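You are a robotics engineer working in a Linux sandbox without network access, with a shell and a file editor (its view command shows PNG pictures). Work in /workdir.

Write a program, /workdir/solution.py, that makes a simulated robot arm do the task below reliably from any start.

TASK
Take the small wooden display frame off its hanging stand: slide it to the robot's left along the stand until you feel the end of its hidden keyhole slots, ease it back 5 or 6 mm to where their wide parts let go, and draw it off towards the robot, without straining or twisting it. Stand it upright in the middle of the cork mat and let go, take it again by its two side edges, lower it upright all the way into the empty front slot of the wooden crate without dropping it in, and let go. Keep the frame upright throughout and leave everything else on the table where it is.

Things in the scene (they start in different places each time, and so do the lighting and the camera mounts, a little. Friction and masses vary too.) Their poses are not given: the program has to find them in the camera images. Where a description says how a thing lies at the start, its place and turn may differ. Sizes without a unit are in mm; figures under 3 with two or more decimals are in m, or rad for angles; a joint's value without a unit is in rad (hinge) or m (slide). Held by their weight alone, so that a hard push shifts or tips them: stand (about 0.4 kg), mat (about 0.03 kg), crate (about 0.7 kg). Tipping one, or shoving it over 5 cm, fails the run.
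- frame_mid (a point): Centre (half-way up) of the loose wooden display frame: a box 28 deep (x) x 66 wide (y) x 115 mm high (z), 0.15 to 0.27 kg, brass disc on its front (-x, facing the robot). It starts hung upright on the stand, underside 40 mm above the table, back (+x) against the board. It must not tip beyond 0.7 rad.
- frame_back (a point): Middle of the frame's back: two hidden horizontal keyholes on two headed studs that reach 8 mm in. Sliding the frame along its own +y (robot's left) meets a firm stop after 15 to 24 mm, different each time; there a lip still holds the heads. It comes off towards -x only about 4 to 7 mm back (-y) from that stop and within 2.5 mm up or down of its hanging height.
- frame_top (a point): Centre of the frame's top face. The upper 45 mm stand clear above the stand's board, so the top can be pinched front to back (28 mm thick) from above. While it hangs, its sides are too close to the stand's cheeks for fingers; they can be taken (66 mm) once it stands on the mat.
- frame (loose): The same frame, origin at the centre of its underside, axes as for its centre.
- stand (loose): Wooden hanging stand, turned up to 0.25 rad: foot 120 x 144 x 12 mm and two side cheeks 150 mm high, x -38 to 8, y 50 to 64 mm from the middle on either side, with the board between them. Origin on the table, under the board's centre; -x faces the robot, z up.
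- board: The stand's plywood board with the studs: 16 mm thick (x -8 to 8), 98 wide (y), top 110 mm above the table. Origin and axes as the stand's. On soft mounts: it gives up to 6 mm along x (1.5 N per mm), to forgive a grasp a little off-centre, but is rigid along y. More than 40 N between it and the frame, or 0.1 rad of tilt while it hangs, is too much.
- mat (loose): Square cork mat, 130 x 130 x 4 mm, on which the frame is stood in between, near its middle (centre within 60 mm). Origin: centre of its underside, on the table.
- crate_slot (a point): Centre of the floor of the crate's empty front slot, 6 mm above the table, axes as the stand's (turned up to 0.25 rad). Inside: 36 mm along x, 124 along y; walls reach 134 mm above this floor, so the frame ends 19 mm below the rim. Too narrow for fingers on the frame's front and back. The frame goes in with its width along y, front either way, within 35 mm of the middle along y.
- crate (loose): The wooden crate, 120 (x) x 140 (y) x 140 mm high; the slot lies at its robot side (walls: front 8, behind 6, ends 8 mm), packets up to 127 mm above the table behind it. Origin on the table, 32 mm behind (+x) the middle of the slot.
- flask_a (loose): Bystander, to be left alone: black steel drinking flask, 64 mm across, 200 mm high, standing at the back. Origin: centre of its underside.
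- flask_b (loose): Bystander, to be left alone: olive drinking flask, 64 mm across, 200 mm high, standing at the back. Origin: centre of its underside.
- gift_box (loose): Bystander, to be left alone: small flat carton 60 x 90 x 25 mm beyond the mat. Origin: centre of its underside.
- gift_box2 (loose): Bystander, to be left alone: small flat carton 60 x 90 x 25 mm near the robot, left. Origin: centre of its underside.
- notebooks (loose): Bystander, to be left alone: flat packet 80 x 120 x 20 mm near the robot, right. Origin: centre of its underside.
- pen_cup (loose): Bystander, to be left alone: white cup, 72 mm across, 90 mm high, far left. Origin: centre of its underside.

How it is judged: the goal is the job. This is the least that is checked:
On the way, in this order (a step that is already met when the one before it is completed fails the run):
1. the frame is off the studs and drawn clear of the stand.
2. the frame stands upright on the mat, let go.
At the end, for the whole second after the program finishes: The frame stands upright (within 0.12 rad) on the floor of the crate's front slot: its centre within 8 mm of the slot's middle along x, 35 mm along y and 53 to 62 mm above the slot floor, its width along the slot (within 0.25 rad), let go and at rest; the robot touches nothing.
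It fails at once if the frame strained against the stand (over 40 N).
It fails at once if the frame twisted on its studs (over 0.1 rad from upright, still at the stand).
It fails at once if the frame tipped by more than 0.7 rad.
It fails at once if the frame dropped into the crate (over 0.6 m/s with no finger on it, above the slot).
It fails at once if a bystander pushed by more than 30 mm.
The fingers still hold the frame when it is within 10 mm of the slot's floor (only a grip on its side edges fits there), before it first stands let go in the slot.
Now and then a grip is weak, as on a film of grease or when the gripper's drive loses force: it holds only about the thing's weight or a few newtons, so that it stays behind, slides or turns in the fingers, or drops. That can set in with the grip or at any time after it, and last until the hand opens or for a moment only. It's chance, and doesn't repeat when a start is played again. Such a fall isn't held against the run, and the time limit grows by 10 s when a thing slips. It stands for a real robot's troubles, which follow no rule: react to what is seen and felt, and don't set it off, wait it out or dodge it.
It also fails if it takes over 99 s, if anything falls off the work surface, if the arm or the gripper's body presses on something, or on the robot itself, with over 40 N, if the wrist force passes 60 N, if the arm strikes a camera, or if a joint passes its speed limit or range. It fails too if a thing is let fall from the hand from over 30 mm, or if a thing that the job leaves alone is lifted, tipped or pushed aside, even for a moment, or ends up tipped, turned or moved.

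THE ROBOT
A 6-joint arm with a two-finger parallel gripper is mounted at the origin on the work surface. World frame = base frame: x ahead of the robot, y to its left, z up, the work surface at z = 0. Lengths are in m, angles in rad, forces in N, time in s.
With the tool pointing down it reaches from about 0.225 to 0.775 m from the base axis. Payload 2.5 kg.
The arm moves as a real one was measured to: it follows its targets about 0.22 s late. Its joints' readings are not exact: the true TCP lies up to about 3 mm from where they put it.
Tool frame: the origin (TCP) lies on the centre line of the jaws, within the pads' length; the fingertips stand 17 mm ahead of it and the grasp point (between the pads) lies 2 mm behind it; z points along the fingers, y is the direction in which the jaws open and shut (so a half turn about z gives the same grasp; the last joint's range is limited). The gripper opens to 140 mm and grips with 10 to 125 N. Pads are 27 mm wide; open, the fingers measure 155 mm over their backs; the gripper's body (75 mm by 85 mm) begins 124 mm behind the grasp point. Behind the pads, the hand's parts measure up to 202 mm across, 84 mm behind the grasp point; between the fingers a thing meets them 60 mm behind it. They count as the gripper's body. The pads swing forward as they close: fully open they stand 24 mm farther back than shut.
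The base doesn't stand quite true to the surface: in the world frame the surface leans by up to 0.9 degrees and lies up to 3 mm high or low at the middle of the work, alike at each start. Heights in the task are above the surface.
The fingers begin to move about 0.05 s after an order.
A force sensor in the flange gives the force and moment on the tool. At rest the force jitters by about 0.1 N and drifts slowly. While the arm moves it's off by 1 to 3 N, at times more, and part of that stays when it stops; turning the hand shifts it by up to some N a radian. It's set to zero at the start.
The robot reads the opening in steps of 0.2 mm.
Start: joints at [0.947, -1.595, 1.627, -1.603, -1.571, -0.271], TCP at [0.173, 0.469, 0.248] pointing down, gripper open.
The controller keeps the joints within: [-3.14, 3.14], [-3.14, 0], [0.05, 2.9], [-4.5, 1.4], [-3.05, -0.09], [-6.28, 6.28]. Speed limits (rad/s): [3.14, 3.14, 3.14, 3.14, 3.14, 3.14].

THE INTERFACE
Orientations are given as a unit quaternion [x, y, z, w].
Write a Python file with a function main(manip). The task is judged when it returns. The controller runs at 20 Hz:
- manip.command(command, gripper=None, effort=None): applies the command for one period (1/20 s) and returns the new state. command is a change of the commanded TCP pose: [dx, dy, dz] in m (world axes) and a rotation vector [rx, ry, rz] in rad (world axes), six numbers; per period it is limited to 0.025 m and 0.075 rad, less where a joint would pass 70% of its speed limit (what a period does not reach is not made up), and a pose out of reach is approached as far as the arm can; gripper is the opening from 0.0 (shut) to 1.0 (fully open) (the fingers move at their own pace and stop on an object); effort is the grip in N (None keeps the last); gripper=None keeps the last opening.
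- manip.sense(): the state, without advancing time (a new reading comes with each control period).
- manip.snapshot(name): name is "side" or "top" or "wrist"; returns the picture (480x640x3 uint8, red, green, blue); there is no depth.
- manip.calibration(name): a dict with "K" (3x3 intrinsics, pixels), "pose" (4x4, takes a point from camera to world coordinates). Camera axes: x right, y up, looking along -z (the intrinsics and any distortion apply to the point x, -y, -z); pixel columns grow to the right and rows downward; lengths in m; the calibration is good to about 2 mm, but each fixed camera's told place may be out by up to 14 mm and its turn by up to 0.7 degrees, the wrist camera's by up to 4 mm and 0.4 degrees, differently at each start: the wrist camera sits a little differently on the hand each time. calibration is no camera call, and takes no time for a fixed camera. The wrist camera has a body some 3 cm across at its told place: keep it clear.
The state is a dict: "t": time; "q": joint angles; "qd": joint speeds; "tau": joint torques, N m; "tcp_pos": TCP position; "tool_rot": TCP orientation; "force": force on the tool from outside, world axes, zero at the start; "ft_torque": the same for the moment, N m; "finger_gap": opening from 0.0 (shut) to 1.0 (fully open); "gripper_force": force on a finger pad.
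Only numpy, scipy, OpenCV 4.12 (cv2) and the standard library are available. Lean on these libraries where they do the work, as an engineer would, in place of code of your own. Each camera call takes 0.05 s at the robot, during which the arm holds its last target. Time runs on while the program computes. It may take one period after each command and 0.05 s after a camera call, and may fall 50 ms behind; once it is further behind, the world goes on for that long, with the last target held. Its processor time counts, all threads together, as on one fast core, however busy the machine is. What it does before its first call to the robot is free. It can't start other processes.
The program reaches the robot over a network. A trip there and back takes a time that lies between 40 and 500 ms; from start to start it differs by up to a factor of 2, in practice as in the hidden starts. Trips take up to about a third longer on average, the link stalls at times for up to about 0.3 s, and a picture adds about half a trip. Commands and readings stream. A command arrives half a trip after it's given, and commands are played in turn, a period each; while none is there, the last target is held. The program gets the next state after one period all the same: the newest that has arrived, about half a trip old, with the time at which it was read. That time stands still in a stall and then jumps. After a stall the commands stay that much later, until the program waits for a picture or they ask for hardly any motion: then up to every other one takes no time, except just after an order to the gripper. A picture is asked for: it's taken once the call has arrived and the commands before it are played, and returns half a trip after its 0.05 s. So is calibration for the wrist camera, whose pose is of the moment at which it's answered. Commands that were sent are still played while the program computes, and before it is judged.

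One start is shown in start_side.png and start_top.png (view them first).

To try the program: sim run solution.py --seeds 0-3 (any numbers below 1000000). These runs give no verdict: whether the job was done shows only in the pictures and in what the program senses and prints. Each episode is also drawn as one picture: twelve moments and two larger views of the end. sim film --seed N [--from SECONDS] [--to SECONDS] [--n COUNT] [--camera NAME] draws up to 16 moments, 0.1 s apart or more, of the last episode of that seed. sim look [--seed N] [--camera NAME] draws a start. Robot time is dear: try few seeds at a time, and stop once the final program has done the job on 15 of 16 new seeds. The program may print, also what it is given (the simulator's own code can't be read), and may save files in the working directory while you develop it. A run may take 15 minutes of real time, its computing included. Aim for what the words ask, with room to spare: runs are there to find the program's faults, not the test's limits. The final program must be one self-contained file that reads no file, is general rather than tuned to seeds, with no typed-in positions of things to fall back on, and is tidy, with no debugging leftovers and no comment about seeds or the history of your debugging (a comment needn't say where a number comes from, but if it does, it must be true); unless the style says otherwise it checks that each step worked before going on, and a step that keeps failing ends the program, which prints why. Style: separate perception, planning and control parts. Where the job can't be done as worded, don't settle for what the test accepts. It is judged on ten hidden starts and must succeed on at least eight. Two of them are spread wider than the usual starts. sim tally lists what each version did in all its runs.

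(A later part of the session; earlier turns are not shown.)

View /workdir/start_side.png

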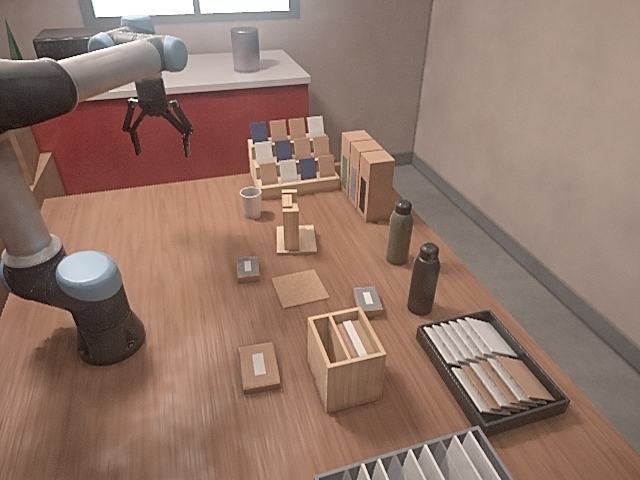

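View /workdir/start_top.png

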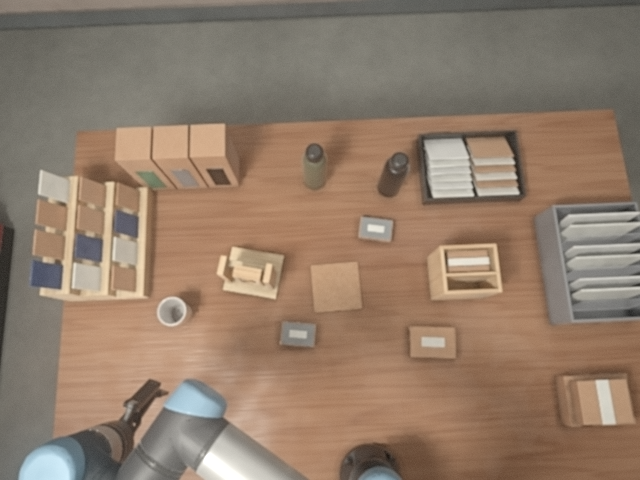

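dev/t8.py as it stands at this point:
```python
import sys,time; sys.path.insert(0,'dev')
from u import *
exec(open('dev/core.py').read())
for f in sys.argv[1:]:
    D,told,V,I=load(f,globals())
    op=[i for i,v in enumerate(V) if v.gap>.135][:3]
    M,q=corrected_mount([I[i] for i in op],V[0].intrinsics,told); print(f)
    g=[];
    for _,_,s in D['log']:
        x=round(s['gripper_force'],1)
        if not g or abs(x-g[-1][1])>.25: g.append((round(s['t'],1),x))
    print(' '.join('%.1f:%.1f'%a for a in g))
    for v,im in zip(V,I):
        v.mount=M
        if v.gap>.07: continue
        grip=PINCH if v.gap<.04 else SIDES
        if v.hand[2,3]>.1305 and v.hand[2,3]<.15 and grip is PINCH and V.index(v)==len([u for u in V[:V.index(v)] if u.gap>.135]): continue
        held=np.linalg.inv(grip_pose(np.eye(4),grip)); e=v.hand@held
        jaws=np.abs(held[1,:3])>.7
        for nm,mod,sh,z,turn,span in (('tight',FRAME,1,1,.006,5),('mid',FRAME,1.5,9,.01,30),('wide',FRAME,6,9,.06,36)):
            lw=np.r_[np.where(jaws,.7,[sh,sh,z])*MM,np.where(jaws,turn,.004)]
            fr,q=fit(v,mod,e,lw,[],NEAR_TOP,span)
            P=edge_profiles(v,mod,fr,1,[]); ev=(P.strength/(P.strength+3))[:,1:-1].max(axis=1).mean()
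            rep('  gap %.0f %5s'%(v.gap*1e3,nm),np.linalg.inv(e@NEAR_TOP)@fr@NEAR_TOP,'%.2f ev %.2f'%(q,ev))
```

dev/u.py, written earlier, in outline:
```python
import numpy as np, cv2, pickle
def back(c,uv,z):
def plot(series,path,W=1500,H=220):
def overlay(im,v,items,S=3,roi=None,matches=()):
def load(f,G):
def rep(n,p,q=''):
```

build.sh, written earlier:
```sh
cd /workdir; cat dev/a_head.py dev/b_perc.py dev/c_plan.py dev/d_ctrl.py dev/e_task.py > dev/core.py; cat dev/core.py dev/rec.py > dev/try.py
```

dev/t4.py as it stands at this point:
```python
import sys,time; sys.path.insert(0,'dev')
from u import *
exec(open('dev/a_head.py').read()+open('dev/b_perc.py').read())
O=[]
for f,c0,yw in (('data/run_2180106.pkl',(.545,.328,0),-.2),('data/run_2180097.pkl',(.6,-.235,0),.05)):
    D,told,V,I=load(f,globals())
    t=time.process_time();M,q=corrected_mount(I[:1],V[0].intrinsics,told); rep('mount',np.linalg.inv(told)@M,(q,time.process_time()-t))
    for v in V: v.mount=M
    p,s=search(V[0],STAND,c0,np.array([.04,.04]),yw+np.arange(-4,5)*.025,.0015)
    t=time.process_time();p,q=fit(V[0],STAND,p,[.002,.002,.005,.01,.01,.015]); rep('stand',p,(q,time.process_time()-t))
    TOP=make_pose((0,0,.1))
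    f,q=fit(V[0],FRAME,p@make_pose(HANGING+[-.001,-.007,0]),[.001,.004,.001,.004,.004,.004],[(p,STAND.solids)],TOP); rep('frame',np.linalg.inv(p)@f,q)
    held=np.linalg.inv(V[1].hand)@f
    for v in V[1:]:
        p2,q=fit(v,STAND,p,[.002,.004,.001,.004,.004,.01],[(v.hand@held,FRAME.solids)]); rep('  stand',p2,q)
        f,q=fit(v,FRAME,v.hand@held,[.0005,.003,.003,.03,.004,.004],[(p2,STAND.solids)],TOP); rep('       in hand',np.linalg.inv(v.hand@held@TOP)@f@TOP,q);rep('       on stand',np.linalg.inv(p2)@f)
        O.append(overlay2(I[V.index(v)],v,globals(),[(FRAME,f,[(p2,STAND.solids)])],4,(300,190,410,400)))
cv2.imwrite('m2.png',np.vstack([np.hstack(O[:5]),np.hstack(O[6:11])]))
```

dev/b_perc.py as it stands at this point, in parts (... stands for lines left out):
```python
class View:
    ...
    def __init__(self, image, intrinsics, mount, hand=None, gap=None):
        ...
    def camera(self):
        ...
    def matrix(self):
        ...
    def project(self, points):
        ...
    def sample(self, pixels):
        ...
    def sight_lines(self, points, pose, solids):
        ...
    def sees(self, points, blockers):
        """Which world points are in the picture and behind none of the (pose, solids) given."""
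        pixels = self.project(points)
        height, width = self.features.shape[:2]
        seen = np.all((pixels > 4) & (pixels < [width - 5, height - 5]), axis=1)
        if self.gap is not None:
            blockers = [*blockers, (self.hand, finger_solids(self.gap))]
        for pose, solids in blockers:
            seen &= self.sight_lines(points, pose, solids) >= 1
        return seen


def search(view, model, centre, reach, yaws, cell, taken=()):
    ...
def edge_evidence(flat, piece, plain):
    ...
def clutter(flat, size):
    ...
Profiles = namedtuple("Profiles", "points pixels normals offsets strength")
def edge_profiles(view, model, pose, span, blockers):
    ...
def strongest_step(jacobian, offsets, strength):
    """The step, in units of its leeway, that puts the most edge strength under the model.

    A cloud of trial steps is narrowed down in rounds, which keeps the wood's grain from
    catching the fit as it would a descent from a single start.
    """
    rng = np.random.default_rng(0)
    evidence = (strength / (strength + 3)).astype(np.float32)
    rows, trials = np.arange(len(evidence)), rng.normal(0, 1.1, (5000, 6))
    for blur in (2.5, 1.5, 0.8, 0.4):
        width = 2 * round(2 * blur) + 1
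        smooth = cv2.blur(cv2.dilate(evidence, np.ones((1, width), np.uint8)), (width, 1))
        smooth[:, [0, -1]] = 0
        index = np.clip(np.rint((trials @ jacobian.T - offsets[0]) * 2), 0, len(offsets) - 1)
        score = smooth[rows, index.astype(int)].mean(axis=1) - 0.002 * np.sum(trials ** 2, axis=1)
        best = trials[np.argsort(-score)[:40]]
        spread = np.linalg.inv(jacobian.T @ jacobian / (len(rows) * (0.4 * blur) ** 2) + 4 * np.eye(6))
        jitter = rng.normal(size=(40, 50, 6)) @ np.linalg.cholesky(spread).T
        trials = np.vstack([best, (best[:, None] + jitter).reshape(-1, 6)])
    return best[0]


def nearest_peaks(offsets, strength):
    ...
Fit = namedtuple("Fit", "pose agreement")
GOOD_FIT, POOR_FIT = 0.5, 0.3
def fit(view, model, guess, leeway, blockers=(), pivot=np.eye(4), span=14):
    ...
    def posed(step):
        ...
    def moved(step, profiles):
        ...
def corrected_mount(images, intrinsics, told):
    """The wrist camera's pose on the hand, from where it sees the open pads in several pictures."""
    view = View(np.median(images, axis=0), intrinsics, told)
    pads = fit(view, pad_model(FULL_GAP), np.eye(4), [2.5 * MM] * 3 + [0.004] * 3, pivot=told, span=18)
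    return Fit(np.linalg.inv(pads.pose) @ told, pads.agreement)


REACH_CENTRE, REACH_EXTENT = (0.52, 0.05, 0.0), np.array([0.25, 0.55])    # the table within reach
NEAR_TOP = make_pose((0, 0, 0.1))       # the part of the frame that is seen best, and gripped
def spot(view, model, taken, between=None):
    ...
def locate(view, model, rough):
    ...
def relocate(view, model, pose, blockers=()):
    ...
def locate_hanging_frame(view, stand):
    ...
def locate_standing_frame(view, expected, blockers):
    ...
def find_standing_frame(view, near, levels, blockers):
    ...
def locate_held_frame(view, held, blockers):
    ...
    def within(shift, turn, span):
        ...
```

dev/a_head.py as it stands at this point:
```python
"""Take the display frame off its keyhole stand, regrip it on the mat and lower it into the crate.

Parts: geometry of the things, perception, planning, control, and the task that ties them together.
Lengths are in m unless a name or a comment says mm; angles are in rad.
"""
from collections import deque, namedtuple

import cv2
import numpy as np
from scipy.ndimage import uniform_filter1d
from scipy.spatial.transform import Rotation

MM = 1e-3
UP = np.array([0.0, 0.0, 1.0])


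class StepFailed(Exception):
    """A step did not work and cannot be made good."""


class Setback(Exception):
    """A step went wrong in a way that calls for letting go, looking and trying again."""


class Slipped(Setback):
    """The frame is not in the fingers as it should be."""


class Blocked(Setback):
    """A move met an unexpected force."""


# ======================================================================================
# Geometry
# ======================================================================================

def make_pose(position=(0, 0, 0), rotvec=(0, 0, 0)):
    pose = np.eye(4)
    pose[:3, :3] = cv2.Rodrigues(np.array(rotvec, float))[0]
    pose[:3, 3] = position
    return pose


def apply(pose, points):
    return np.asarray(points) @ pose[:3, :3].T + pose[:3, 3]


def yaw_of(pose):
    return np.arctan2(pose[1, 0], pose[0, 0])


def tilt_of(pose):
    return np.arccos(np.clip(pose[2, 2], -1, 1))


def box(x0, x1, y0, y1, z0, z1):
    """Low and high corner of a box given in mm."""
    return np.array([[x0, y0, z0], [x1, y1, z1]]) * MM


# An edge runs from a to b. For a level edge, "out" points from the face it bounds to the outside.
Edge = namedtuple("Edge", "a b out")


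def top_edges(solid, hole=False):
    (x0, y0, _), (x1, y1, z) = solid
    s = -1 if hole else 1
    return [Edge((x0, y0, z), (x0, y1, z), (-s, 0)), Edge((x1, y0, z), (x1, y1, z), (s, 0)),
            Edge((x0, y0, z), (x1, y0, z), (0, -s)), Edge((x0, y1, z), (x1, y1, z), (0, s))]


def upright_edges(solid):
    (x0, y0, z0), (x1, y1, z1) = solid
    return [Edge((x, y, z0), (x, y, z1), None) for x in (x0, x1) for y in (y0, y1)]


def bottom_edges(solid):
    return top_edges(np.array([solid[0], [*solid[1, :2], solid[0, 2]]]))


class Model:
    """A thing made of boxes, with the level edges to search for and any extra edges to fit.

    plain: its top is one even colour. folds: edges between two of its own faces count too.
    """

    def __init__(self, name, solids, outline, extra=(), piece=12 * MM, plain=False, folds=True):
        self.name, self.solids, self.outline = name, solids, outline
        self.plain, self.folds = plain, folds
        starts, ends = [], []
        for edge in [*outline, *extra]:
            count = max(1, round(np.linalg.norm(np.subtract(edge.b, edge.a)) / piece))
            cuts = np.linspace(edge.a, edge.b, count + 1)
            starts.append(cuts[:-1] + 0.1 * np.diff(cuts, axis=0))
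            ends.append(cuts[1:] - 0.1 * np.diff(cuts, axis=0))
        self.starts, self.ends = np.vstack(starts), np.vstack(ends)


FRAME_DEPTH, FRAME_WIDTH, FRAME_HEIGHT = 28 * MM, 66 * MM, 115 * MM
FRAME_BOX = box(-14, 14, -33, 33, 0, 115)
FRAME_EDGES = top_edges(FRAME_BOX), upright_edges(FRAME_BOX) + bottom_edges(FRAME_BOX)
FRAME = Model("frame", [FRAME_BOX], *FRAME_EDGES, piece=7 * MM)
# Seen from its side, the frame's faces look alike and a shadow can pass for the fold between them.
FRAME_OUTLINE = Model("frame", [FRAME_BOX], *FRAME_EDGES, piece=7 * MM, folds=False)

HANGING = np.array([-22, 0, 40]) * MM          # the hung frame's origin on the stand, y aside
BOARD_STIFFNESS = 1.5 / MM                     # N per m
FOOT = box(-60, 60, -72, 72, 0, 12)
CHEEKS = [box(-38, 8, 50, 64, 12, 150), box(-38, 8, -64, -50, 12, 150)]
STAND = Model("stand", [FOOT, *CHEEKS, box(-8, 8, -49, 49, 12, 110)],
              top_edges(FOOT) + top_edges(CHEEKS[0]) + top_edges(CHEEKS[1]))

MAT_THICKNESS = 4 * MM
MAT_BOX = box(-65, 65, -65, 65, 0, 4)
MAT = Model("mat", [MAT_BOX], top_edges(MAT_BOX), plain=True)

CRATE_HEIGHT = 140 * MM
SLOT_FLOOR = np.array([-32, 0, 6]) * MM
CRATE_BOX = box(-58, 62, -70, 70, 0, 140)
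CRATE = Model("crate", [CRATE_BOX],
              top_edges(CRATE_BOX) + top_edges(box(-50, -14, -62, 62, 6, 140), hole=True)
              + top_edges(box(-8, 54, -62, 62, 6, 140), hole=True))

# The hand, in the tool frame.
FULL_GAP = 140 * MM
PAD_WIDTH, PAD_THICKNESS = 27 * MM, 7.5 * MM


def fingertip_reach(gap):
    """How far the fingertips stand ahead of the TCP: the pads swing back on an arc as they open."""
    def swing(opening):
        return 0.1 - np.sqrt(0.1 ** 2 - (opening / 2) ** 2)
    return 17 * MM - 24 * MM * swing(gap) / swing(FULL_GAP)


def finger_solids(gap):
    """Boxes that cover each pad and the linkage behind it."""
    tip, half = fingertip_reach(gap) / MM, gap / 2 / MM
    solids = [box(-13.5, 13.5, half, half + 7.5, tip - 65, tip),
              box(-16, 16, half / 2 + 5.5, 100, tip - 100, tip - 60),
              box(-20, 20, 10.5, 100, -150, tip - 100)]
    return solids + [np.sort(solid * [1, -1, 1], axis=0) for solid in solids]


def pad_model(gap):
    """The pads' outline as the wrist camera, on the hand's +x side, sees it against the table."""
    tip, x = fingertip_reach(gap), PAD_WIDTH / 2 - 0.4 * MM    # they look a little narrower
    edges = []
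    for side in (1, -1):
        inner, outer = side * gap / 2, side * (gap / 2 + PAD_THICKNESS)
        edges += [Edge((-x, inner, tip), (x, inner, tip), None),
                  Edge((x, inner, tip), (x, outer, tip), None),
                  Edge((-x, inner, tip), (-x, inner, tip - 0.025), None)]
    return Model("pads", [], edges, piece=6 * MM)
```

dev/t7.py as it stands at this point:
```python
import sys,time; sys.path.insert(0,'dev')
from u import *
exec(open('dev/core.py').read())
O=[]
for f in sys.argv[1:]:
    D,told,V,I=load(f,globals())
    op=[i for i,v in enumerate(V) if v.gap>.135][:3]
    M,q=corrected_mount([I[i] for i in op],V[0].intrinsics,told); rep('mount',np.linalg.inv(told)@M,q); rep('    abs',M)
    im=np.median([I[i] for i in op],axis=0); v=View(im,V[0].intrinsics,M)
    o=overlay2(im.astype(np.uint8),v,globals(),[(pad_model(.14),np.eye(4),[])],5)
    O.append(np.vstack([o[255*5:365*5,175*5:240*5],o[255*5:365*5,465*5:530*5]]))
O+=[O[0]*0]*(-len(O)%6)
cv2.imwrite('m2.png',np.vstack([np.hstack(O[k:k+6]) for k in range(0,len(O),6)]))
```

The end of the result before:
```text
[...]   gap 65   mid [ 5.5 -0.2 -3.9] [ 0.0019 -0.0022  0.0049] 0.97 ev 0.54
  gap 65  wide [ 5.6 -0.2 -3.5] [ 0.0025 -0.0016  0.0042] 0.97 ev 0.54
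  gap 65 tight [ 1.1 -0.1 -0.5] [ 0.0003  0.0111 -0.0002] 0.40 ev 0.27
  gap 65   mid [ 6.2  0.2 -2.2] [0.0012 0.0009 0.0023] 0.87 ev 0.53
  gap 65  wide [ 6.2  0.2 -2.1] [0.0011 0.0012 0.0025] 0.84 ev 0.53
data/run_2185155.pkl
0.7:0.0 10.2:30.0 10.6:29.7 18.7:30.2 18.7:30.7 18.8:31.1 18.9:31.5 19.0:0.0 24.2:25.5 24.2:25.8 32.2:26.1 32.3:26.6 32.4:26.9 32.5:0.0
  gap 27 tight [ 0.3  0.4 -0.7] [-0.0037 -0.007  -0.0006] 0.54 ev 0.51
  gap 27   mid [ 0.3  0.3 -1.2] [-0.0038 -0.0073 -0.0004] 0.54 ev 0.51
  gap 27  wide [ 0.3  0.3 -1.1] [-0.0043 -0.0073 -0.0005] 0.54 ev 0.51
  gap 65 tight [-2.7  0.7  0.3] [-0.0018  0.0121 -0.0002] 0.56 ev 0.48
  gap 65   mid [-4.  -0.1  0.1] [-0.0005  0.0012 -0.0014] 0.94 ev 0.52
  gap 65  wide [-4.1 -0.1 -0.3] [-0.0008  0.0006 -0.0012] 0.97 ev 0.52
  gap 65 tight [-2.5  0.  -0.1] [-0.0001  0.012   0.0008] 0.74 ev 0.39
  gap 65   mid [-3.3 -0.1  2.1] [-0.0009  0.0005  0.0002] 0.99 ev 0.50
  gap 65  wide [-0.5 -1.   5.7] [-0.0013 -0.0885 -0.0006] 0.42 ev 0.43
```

```bash
cd /workdir; python3 - <<'E'
s=open('dev/b_perc.py').read()
s=s.replace("finger_solids(self.gap))]","finger_solids(self.gap + 2 * MM))]")
s=s.replace("evidence = (strength / (strength + 3))","evidence = (strength / (strength + 4))")
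open('dev/b_perc.py','w').write(s)
s=open('dev/a_head.py').read()
s=s.replace('''                  Edge((-x, inner, tip), (-x, inner, tip - 0.025), None)]''','''                  Edge((x, outer, tip), (x, outer, tip - 0.025), None),
                  Edge((-x, inner, tip), (-x, inner, tip - 0.025), None)]''')
s=s.replace('''CRATE = Model("crate", [CRATE_BOX],''','''SLOT_WALLS = [box(-58, -50, -70, 70, 0, 140), box(-14, -8, -70, 70, 0, 140)]
CRATE = Model("crate", [CRATE_BOX],''')
open('dev/a_head.py','w').write(s)
E
sh dev/build.sh; python3 dev/t8.py data/run_2189*.pkl data/run_2185*.pkl | grep -v '^0\.\|tight';python3 dev/t7.py data/run_2189*.pkl data/run_2185155.pkl | grep mount
```

View /workdir/m2.png

```text
data/run_2189374.pkl
  gap 27   mid [ 0.  -0.5 -4. ] [ 0.0087 -0.0116 -0.0032] 0.93 ev 0.49
  gap 27  wide [ 0.  -0.5 -4.2] [ 0.0096 -0.0112 -0.0037] 0.94 ev 0.49
  gap 65   mid [1.4 0.1 0.1] [-0.0021 -0.0025 -0.0021] 1.00 ev 0.59
  gap 65  wide [1.4 0.1 0.1] [-0.0021 -0.0024 -0.0021] 1.00 ev 0.59
  gap 65   mid [1.8 0.2 1. ] [-0.0036 -0.0041  0.0002] 0.78 ev 0.57
  gap 65  wide [1.8 0.2 1.1] [-0.0035 -0.0041  0.0002] 0.83 ev 0.57
data/run_2189408.pkl
  gap 27   mid [ 0.3 -0.1  0.3] [ 0.006  -0.0039 -0.004 ] 0.94 ev 0.47
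  gap 27  wide [ 0.3 -0.1  0.2] [ 0.0067 -0.004  -0.004 ] 0.90 ev 0.48
  gap 65   mid [ 0.8 -0.5  1.3] [ 0.0002 -0.0039  0.0007] 0.96 ev 0.50
  gap 65  wide [ 0.8 -0.5  1.3] [ 0.0002 -0.0041  0.0007] 0.96 ev 0.50
  gap 65   mid [ 1.  -0.5  2.2] [-0.0016 -0.0061  0.002 ] 0.77 ev 0.53
  gap 65  wide [ 1.  -0.5  2.1] [-0.0016 -0.0063  0.0022] 0.79 ev 0.53
data/run_2189462.pkl
  gap 27   mid [ 0.1 -0.5 -3. ] [ 0.0032 -0.0052  0.0008] 0.93 ev 0.46
  gap 27  wide [ 0.1 -0.5 -3.1] [ 0.0037 -0.0051  0.0008] 0.93 ev 0.46
  gap 65   mid [ -0.3   0.2 -15.8] [-0.     -0.0019 -0.0003] 0.86 ev 0.50
  gap 65  wide [ -0.3   0.2 -15.8] [-0.0001 -0.0018 -0.0003] 0.86 ev 0.50
  gap 65   mid [ 0.9 -0.2  1.6] [ 0.0016 -0.0035  0.0014] 0.87 ev 0.51
  gap 65  wide [ 0.9 -0.1  1.6] [ 0.0016 -0.0036  0.0014] 0.87 ev 0.51
  gap 65   mid [1.4 0.  2.8] [-0.0002 -0.0054  0.0023] 0.87 ev 0.61
  gap 65  wide [1.4 0.  2.9] [-0.0002 -0.0054  0.0022] 0.87 ev 0.61
data/run_2189718.pkl
  gap 27   mid [ 0.2  0.6 -1.7] [ 0.0044 -0.0082  0.0006] 0.71 ev 0.50
  gap 27  wide [ 0.1  0.6 -1.7] [ 0.005  -0.0082  0.0006] 0.71 ev 0.50
  gap 65   mid [ 1.4  0.  -4.1] [-0.0001  0.0022  0.0008] 0.86 ev 0.50
  gap 65  wide [ 1.4  0.  -4. ] [-0.0001  0.0024  0.0007] 0.86 ev 0.50
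  gap 65   mid [  1.7  -0.4 -12.5] [-0.0027  0.0058  0.0009] 0.68 ev 0.57
  gap 65  wide [ 0.1 -0.3  7.2] [ 0.0038 -0.047   0.0016] 0.85 ev 0.59
  gap 65   mid [-1.6 -0.1 -7.1] [-0.0001  0.0613  0.0006] 0.75 ev 0.68
  gap 65  wide [ 7.4  0.1 -2.8] [ 0.001  -0.1512  0.0012] 0.18 ev 0.47
data/run_2185111.pkl
  gap 27   mid [ 0.1 -0.  -3.5] [ 0.0023 -0.005   0.0013] 0.95 ev 0.48
  gap 27  wide [ 0.1 -0.  -3.5] [ 0.0026 -0.0051  0.0013] 0.95 ev 0.48
  gap 27   mid [ 0.1 -0.  -3.5] [ 0.0021 -0.0051  0.0014] 0.95 ev 0.47
  gap 27  wide [ 0.1 -0.1 -3.6] [ 0.0023 -0.0051  0.0014] 0.95 ev 0.47
  gap 65   mid [ 5.9 -0.3 -3.8] [ 0.002  -0.0022  0.0051] 0.97 ev 0.55
  gap 65  wide [ 6.  -0.3 -3.6] [ 0.0022 -0.0017  0.0047] 0.97 ev 0.55
  gap 65   mid [ 6.6  0.2 -2.2] [0.001  0.0007 0.0031] 0.88 ev 0.53
  gap 65  wide [ 6.7  0.2 -1.9] [0.0011 0.0012 0.0029] 0.86 ev 0.53
data/run_2185155.pkl
  gap 27   mid [ 0.4  0.9 -1.2] [-0.0039 -0.0093  0.0008] 0.85 ev 0.48
  gap 27  wide [ 0.4  1.  -1.1] [-0.0041 -0.0094  0.0009] 0.85 ev 0.48
  gap 65   mid [-3.2 -0.2  0.2] [ 0.0005  0.0011 -0.0007] 0.97 ev 0.52
  gap 65  wide [-3.3 -0.2  0. ] [ 0.0003  0.001  -0.0005] 0.97 ev 0.52
  gap 65   mid [-1.5 -0.4  6. ] [ 0.0035  0.0053 -0.0012] 0.85 ev 0.49
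  gap 65  wide [-2.3 -0.5 -2.7] [-0.0013 -0.1005  0.    ] 0.62 ev 0.46
mount [ 0.1  1.9 -2.9] [ 0.0007 -0.0008  0.0002] 0.3333333333333333
mount [-1.1  1.2 -3. ] [ 0.0017  0.0005 -0.0027] 0.8
mount [-1.  -2.3 -1.7] [-0.0013  0.0028  0.0045] 0.7142857142857143
mount [ 0.3  0.8 -3.2] [ 0.0006 -0.0003 -0.0016] 0.6
mount [-0.3 -0.7  0.8] [-0.0005  0.0007 -0.0009] 0.42857142857142855
```

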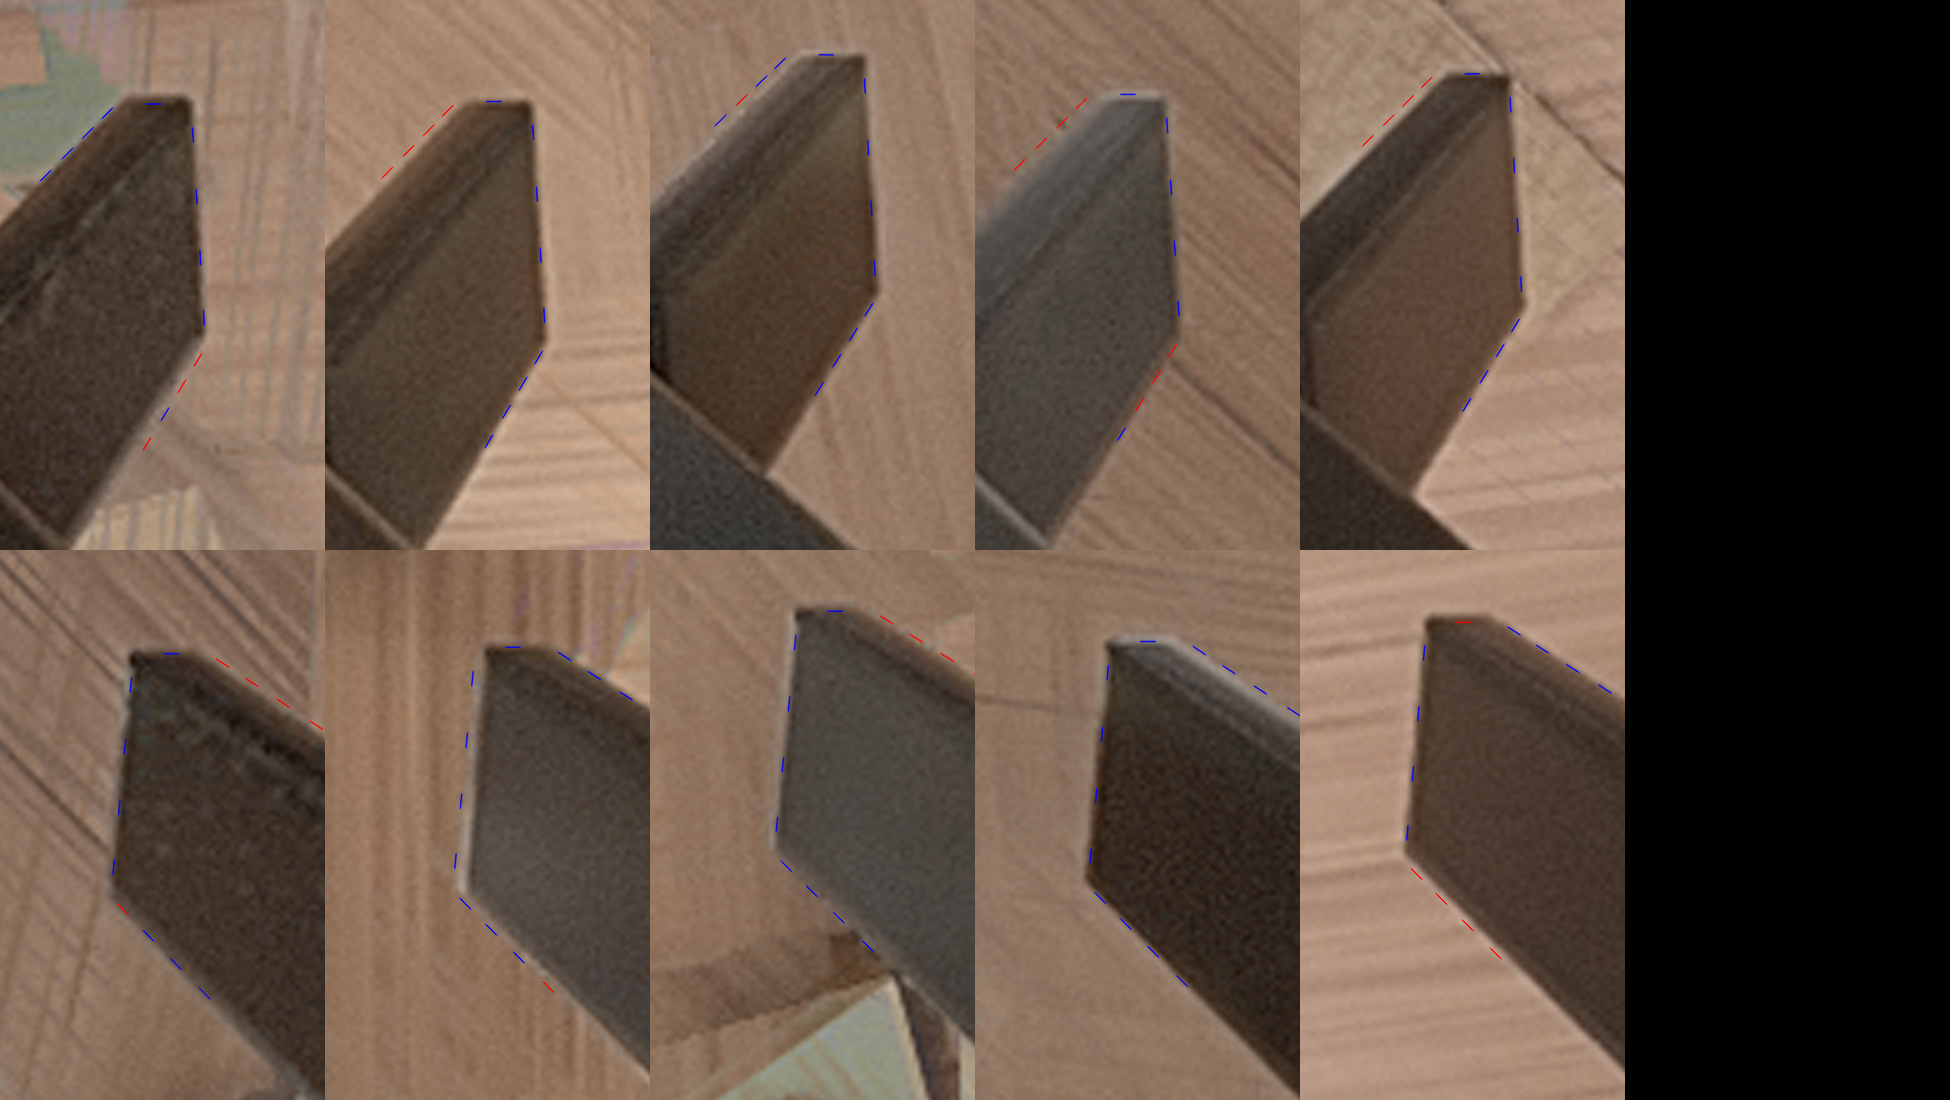

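```bash
cd /workdir; python3 - <<'E'
s=open('dev/a_head.py').read()
s=s.replace('''                  Edge((x, outer, tip), (x, outer, tip - 0.025), None),
''','')
s=s.replace("PAD_WIDTH, PAD_THICKNESS = 27 * MM, 7.5 * MM","PAD_WIDTH, PAD_THICKNESS = 27 * MM, 6 * MM").replace('''Model("pads", [], edges, piece=6 * MM)''','''Model("pads", [], edges, piece=3.3 * MM)''')
open('dev/a_head.py','w').write(s)
s=open('dev/b_perc.py').read()
s=s.replace('''    view = View(np.median(images, axis=0), intrinsics, told)
''','''    grey = np.median(np.mean(images, axis=3), axis=0)       # the black pads' colour is only noise
    view = View(np.dstack([grey] * 3), intrinsics, told)
''')
open('dev/b_perc.py','w').write(s)
E
sh dev/build.sh; python3 dev/t7.py data/run_2189*.pkl data/run_2185155.pkl | grep mount; cp m2.png m.png
cat > dev/t9.py <<'E'
import sys,time; sys.path.insert(0,'dev')
from u import *
exec(open('dev/core.py').read())
O=[]
for f,i in (('data/run_2189718.pkl',7),('data/run_2185155.pkl',10)):
    D,told,V,I=load(f,globals())
    op=[i for i,v in enumerate(V) if v.gap>.135][:3]
    M,q=corrected_mount([I[i] for i in op],V[0].intrinsics,told)
    v=V[i];v.mount=M;grip=SIDES
    held=np.linalg.inv(grip_pose(np.eye(4),grip)); e=v.hand@held
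    jaws=np.abs(held[1,:3])>.7
    for nm,mod,sh,z,turn,span in (('mid',FRAME,1.5,9,.01,30),('wide',FRAME,6,9,.06,36)):
        lw=np.r_[np.where(jaws,.7,[sh,sh,z])*MM,np.where(jaws,turn,.004)]
        fr,q=fit(v,mod,e,lw,[],NEAR_TOP,span); rep(nm,np.linalg.inv(e@NEAR_TOP)@fr@NEAR_TOP,q)
        O.append(overlay2(I[i],v,globals(),[(FRAME,fr,[])],3,(260,195,440,360)))
cv2.imwrite('m2.png',np.hstack(O))
E
python3 dev/t9.py
```

View /workdir/m.png

View /workdir/m2.png

```text
mount [ 0.6  1.2 -2.9] [0.0019 0.0012 0.0033] 0.8620689655172413
mount [-1.3  0.7 -5. ] [ 0.0025  0.0016 -0.0027] 1.0
mount [-1.  -2.6 -1.7] [-0.0006  0.0032  0.0026] 0.8892211119333903
mount [ 0.3  0.6 -3.4] [ 0.0013 -0.0005 -0.0033] 1.0
mount [-0.4 -1.3  0.7] [ 0.0002  0.0001 -0.0046] 1.0
mid [  1.6  -0.4 -12.8] [-0.0029  0.0051  0.0006] 0.6833019256591797
wide [-0.1 -0.4  7. ] [ 0.0031 -0.048   0.0011] 0.850652603876023
mid [-2.2 -0.3  5.6] [ 0.0032  0.0041 -0.0022] 0.8509277162097749
wide [-2.5 -0.4 -1.6] [-0.0018 -0.0995 -0.0016] 0.5753282767075759
```

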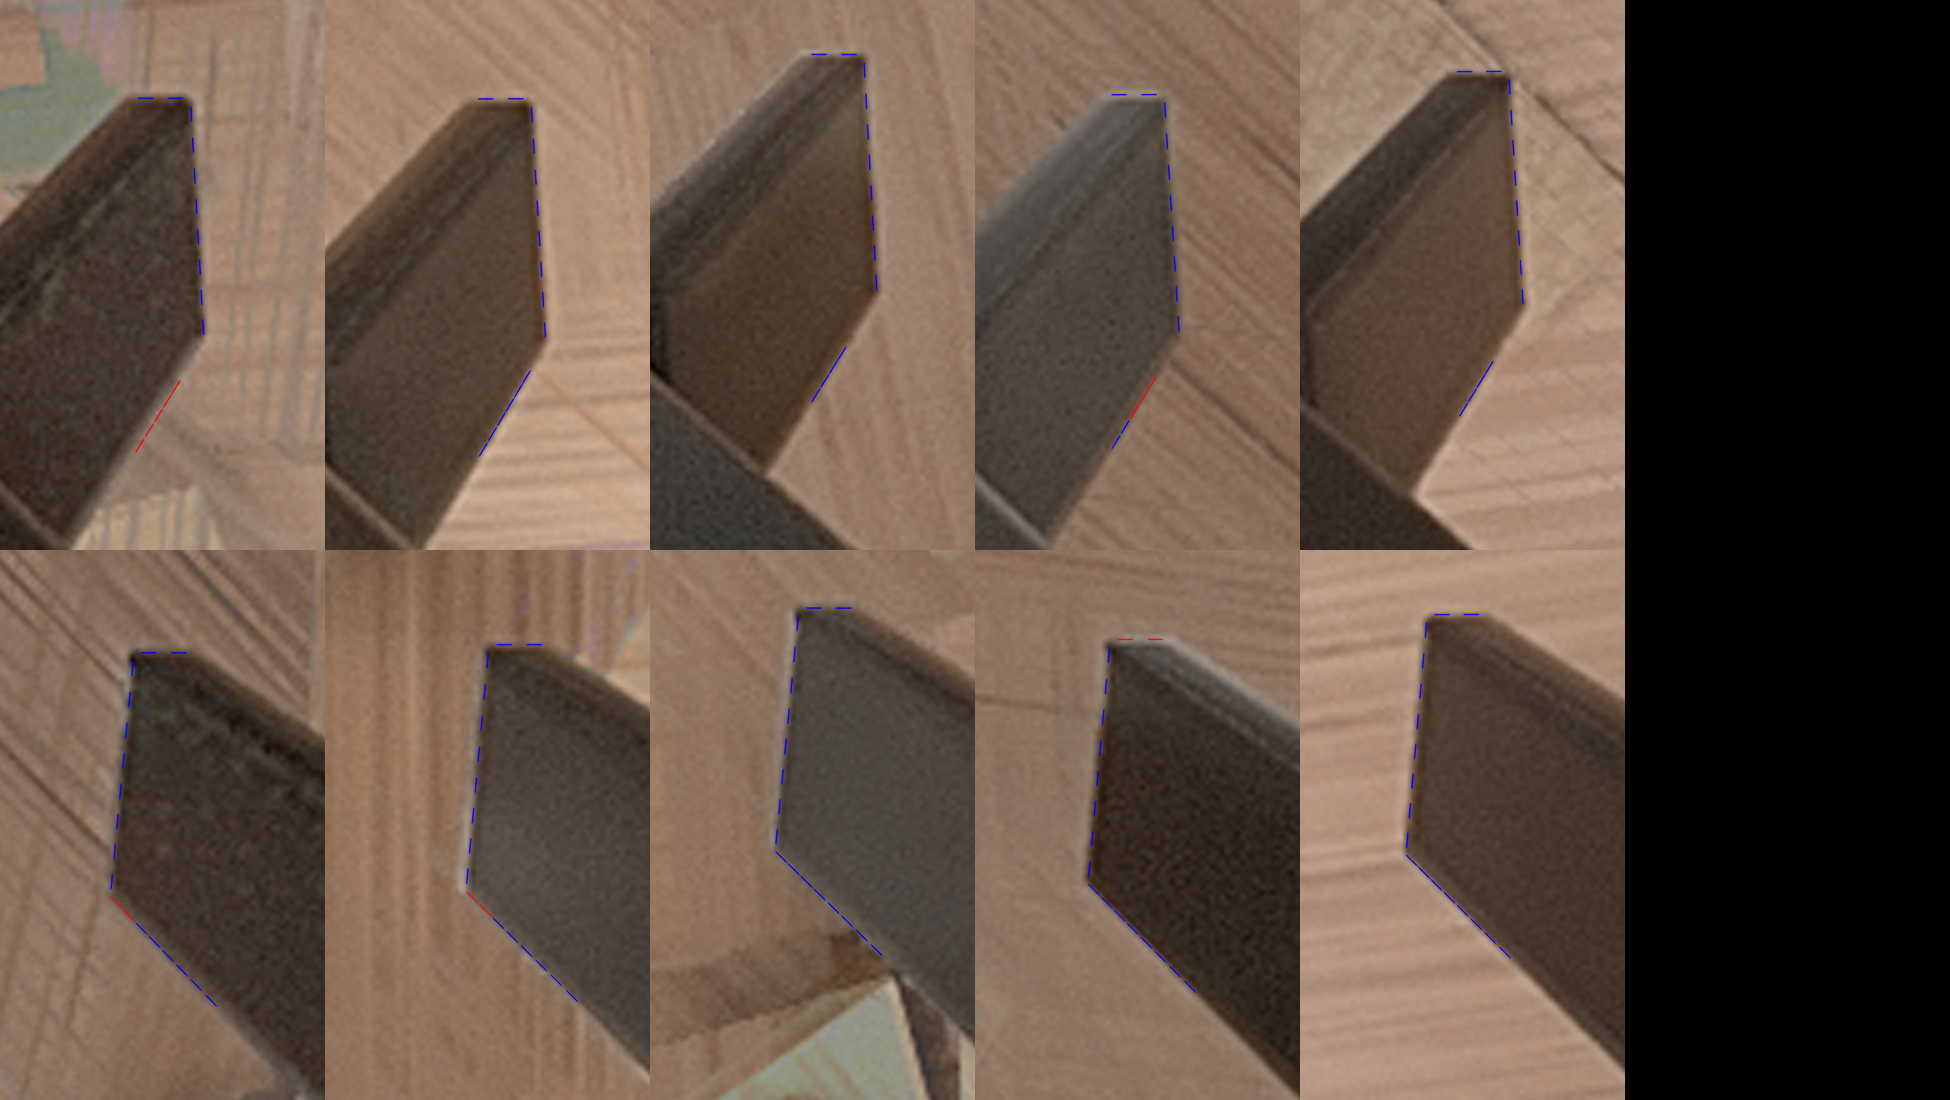

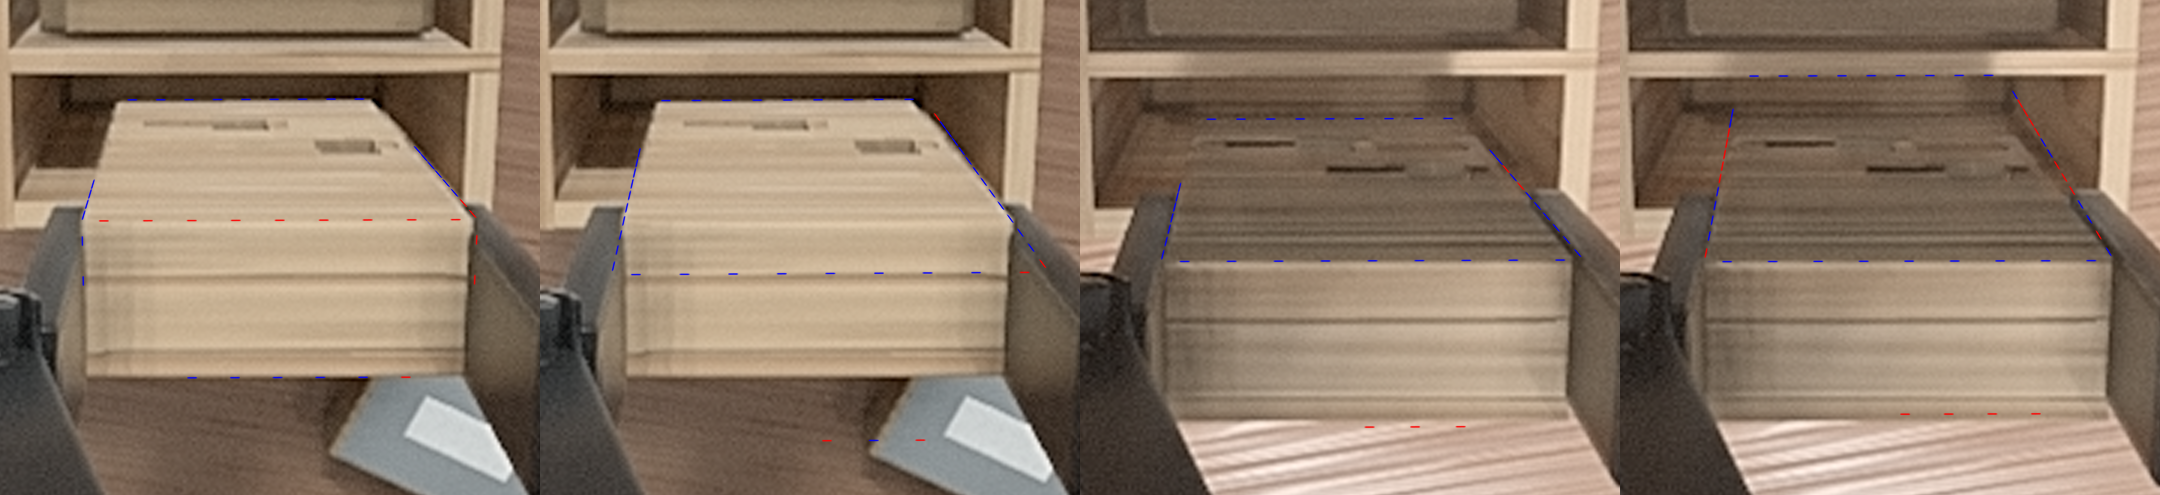

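```bash
cd /workdir; python3 - <<'E'
s=open('dev/a_head.py').read()
a=s.index("    solids = [box(-13.5");b=s.index("    return solids +")
s=s[:a]+'''    solids = [box(-13.5, 13.5, half, half + 7.5, tip - 65, tip)]
    for k, inner in enumerate(np.linspace(half - 1, 8, 6)):
        solids.append(box(-13.5, 13.5, inner, 100, tip - 81 - 16 * k, tip - 65 - 16 * k))
'''+s[b:]
open('dev/a_head.py','w').write(s)
E
sh dev/build.sh; cat > dev/t10.py <<'E'
import sys,time; sys.path.insert(0,'dev')
from u import *
exec(open('dev/core.py').read())
O=[]
D,told,V,I=load('data/run_2189718.pkl',globals())
M,q=corrected_mount(I[:3],V[0].intrinsics,told)
for i in (2,4,5,6):
    v=V[i];v.mount=M
    uu,vv=np.meshgrid(np.arange(640),np.arange(480));K=v.intrinsics
    P=apply(v.camera,np.c_[(uu.ravel()-K[0,2])/K[0,0],-(vv.ravel()-K[1,2])/K[0,0],-np.ones(uu.size)]*.4)
    m=v.sees(P,[]).reshape(480,640).astype(np.uint8); im=I[i][...,::-1].copy(); im[cv2.morphologyEx(m,cv2.MORPH_GRADIENT,np.ones((2,2),np.uint8))>0]=(0,0,255)
    O.append(cv2.resize(im[200:],None,fx=1.5,fy=1.5))
cv2.imwrite('m.png',np.vstack([np.hstack(O[:2]),np.hstack(O[2:])]))
E
python3 dev/t10.py; python3 dev/t9.py;  python3 dev/t8.py data/run_2189*.pkl data/run_2185*.pkl | grep -v '^0\.\|tight'
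```

View /workdir/m.png

```text
mid [  1.1  -0.4 -14.1] [-0.0035  0.0032  0.0009] 0.7054707562481916
wide [  0.5  -0.3 -16.9] [ 0.0004 -0.0668 -0.001 ] 0.662242606834129
mid [-3.6  0.   0.6] [-0.0039 -0.0022 -0.    ] 0.9950071481557993
wide [-3.6 -0.   0.4] [-0.0037 -0.0027 -0.0001] 0.9583333333333334
data/run_2189374.pkl
  gap 27   mid [ 0.  -0.7 -3.6] [ 0.0093 -0.0093 -0.0035] 0.87 ev 0.50
  gap 27  wide [ 0.  -0.8 -3.7] [ 0.0105 -0.0092 -0.0035] 0.87 ev 0.50
  gap 65   mid [ 1.   0.  -0.2] [-0.002  -0.004  -0.0018] 0.96 ev 0.58
  gap 65  wide [ 1.   0.  -0.1] [-0.002  -0.004  -0.0016] 0.92 ev 0.58
  gap 65   mid [1.2 0.1 0.3] [-0.0041 -0.0062  0.0009] 0.72 ev 0.56
  gap 65  wide [1.2 0.1 0.2] [-0.0043 -0.0061  0.0012] 0.76 ev 0.56
data/run_2189408.pkl
  gap 27   mid [-0.1 -0.9 -1.7] [ 0.0067 -0.0035 -0.0038] 0.96 ev 0.49
  gap 27  wide [-0.1 -1.  -1.8] [ 0.0076 -0.0034 -0.0038] 0.90 ev 0.49
  gap 65   mid [-0.2 -0.  -1.3] [-0.0005 -0.0051  0.0007] 0.93 ev 0.50
  gap 65  wide [-0.2 -0.  -1.3] [-0.0005 -0.0055  0.0007] 0.93 ev 0.50
  gap 65   mid [-0.   0.  -0.6] [-0.0028 -0.0077  0.0027] 0.83 ev 0.54
  gap 65  wide [-0.1  0.  -0.6] [-0.0029 -0.008   0.0028] 0.85 ev 0.54
data/run_2189462.pkl
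  gap 27   mid [ 0.1 -0.7 -3.2] [ 0.004  -0.0051  0.0002] 0.93 ev 0.47
  gap 27  wide [ 0.1 -0.7 -3.2] [ 0.0046 -0.0051  0.0002] 0.93 ev 0.47
  gap 65   mid [ -0.5   0.3 -15.7] [-0.0004 -0.0024 -0.0015] 0.84 ev 0.49
  gap 65  wide [ -0.5   0.3 -15.8] [-0.0004 -0.0025 -0.0014] 0.84 ev 0.49
  gap 65   mid [0.7 0.1 1.5] [ 0.0007 -0.0047  0.001 ] 0.91 ev 0.52
  gap 65  wide [0.7 0.1 1.5] [ 0.0008 -0.0049  0.001 ] 0.91 ev 0.52
  gap 65   mid [1.2 0.2 2.7] [-0.0015 -0.0065  0.0021] 0.89 ev 0.60
  gap 65  wide [1.2 0.2 2.7] [-0.0014 -0.0067  0.0021] 0.89 ev 0.60
data/run_2189718.pkl
  gap 27   mid [ 0.2  0.5 -1.7] [ 0.0048 -0.0074 -0.001 ] 0.75 ev 0.51
  gap 27  wide [ 0.2  0.6 -1.7] [ 0.0057 -0.0075 -0.001 ] 0.75 ev 0.51
  gap 65   mid [ 1.1 -0.  -4.8] [-0.0014  0.0007  0.0005] 0.87 ev 0.51
  gap 65  wide [ 1.1 -0.  -4.8] [-0.0013  0.0008  0.0004] 0.87 ev 0.51
  gap 65   mid [  1.1  -0.4 -14.1] [-0.0035  0.0032  0.0009] 0.71 ev 0.59
  gap 65  wide [  0.5  -0.3 -16.9] [ 0.0004 -0.0668 -0.001 ] 0.66 ev 0.62
  gap 65   mid [ 0.4 -0.3 24.2] [0.0007 0.0142 0.0007] 0.33 ev 0.52
  gap 65  wide [-1.3 -0.3 -6. ] [-0.0006  0.063  -0.0011] 0.80 ev 0.65
data/run_2185111.pkl
  gap 27   mid [ 0.1 -0.4 -3.6] [ 0.0035 -0.0052  0.0004] 0.95 ev 0.48
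  gap 27  wide [ 0.1 -0.4 -3.7] [ 0.0039 -0.0051  0.0004] 0.95 ev 0.48
  gap 27   mid [ 0.1 -0.4 -3.6] [ 0.0032 -0.0055  0.0005] 0.95 ev 0.47
  gap 27  wide [ 0.1 -0.4 -3.6] [ 0.0035 -0.0055  0.0005] 0.95 ev 0.47
  gap 65   mid [ 5.5 -0.1 -4. ] [ 0.0009 -0.0034  0.0039] 0.98 ev 0.54
  gap 65  wide [ 5.6 -0.1 -3.8] [ 0.0011 -0.0033  0.0036] 0.98 ev 0.54
  gap 65   mid [ 6.1  0.2 -2.6] [ 0.0009 -0.001   0.002 ] 0.90 ev 0.53
  gap 65  wide [ 6.2  0.3 -2.3] [ 0.001  -0.0007  0.0019] 0.90 ev 0.53
data/run_2185155.pkl
  gap 27   mid [ 0.3  0.4 -1.2] [-0.0033 -0.0111  0.0001] 0.86 ev 0.48
  gap 27  wide [ 0.3  0.4 -1.2] [-0.0036 -0.0111  0.0001] 0.86 ev 0.48
  gap 65   mid [-3.8 -0.1 -0.1] [-0.0008  0.0005 -0.0018] 0.91 ev 0.51
  gap 65  wide [-3.9 -0.1 -0.2] [-0.0009  0.0002 -0.0018] 0.91 ev 0.51
  gap 65   mid [-3.6  0.   0.6] [-0.0039 -0.0022 -0.    ] 1.00 ev 0.51
  gap 65  wide [-3.6 -0.   0.4] [-0.0037 -0.0027 -0.0001] 0.96 ev 0.51
```

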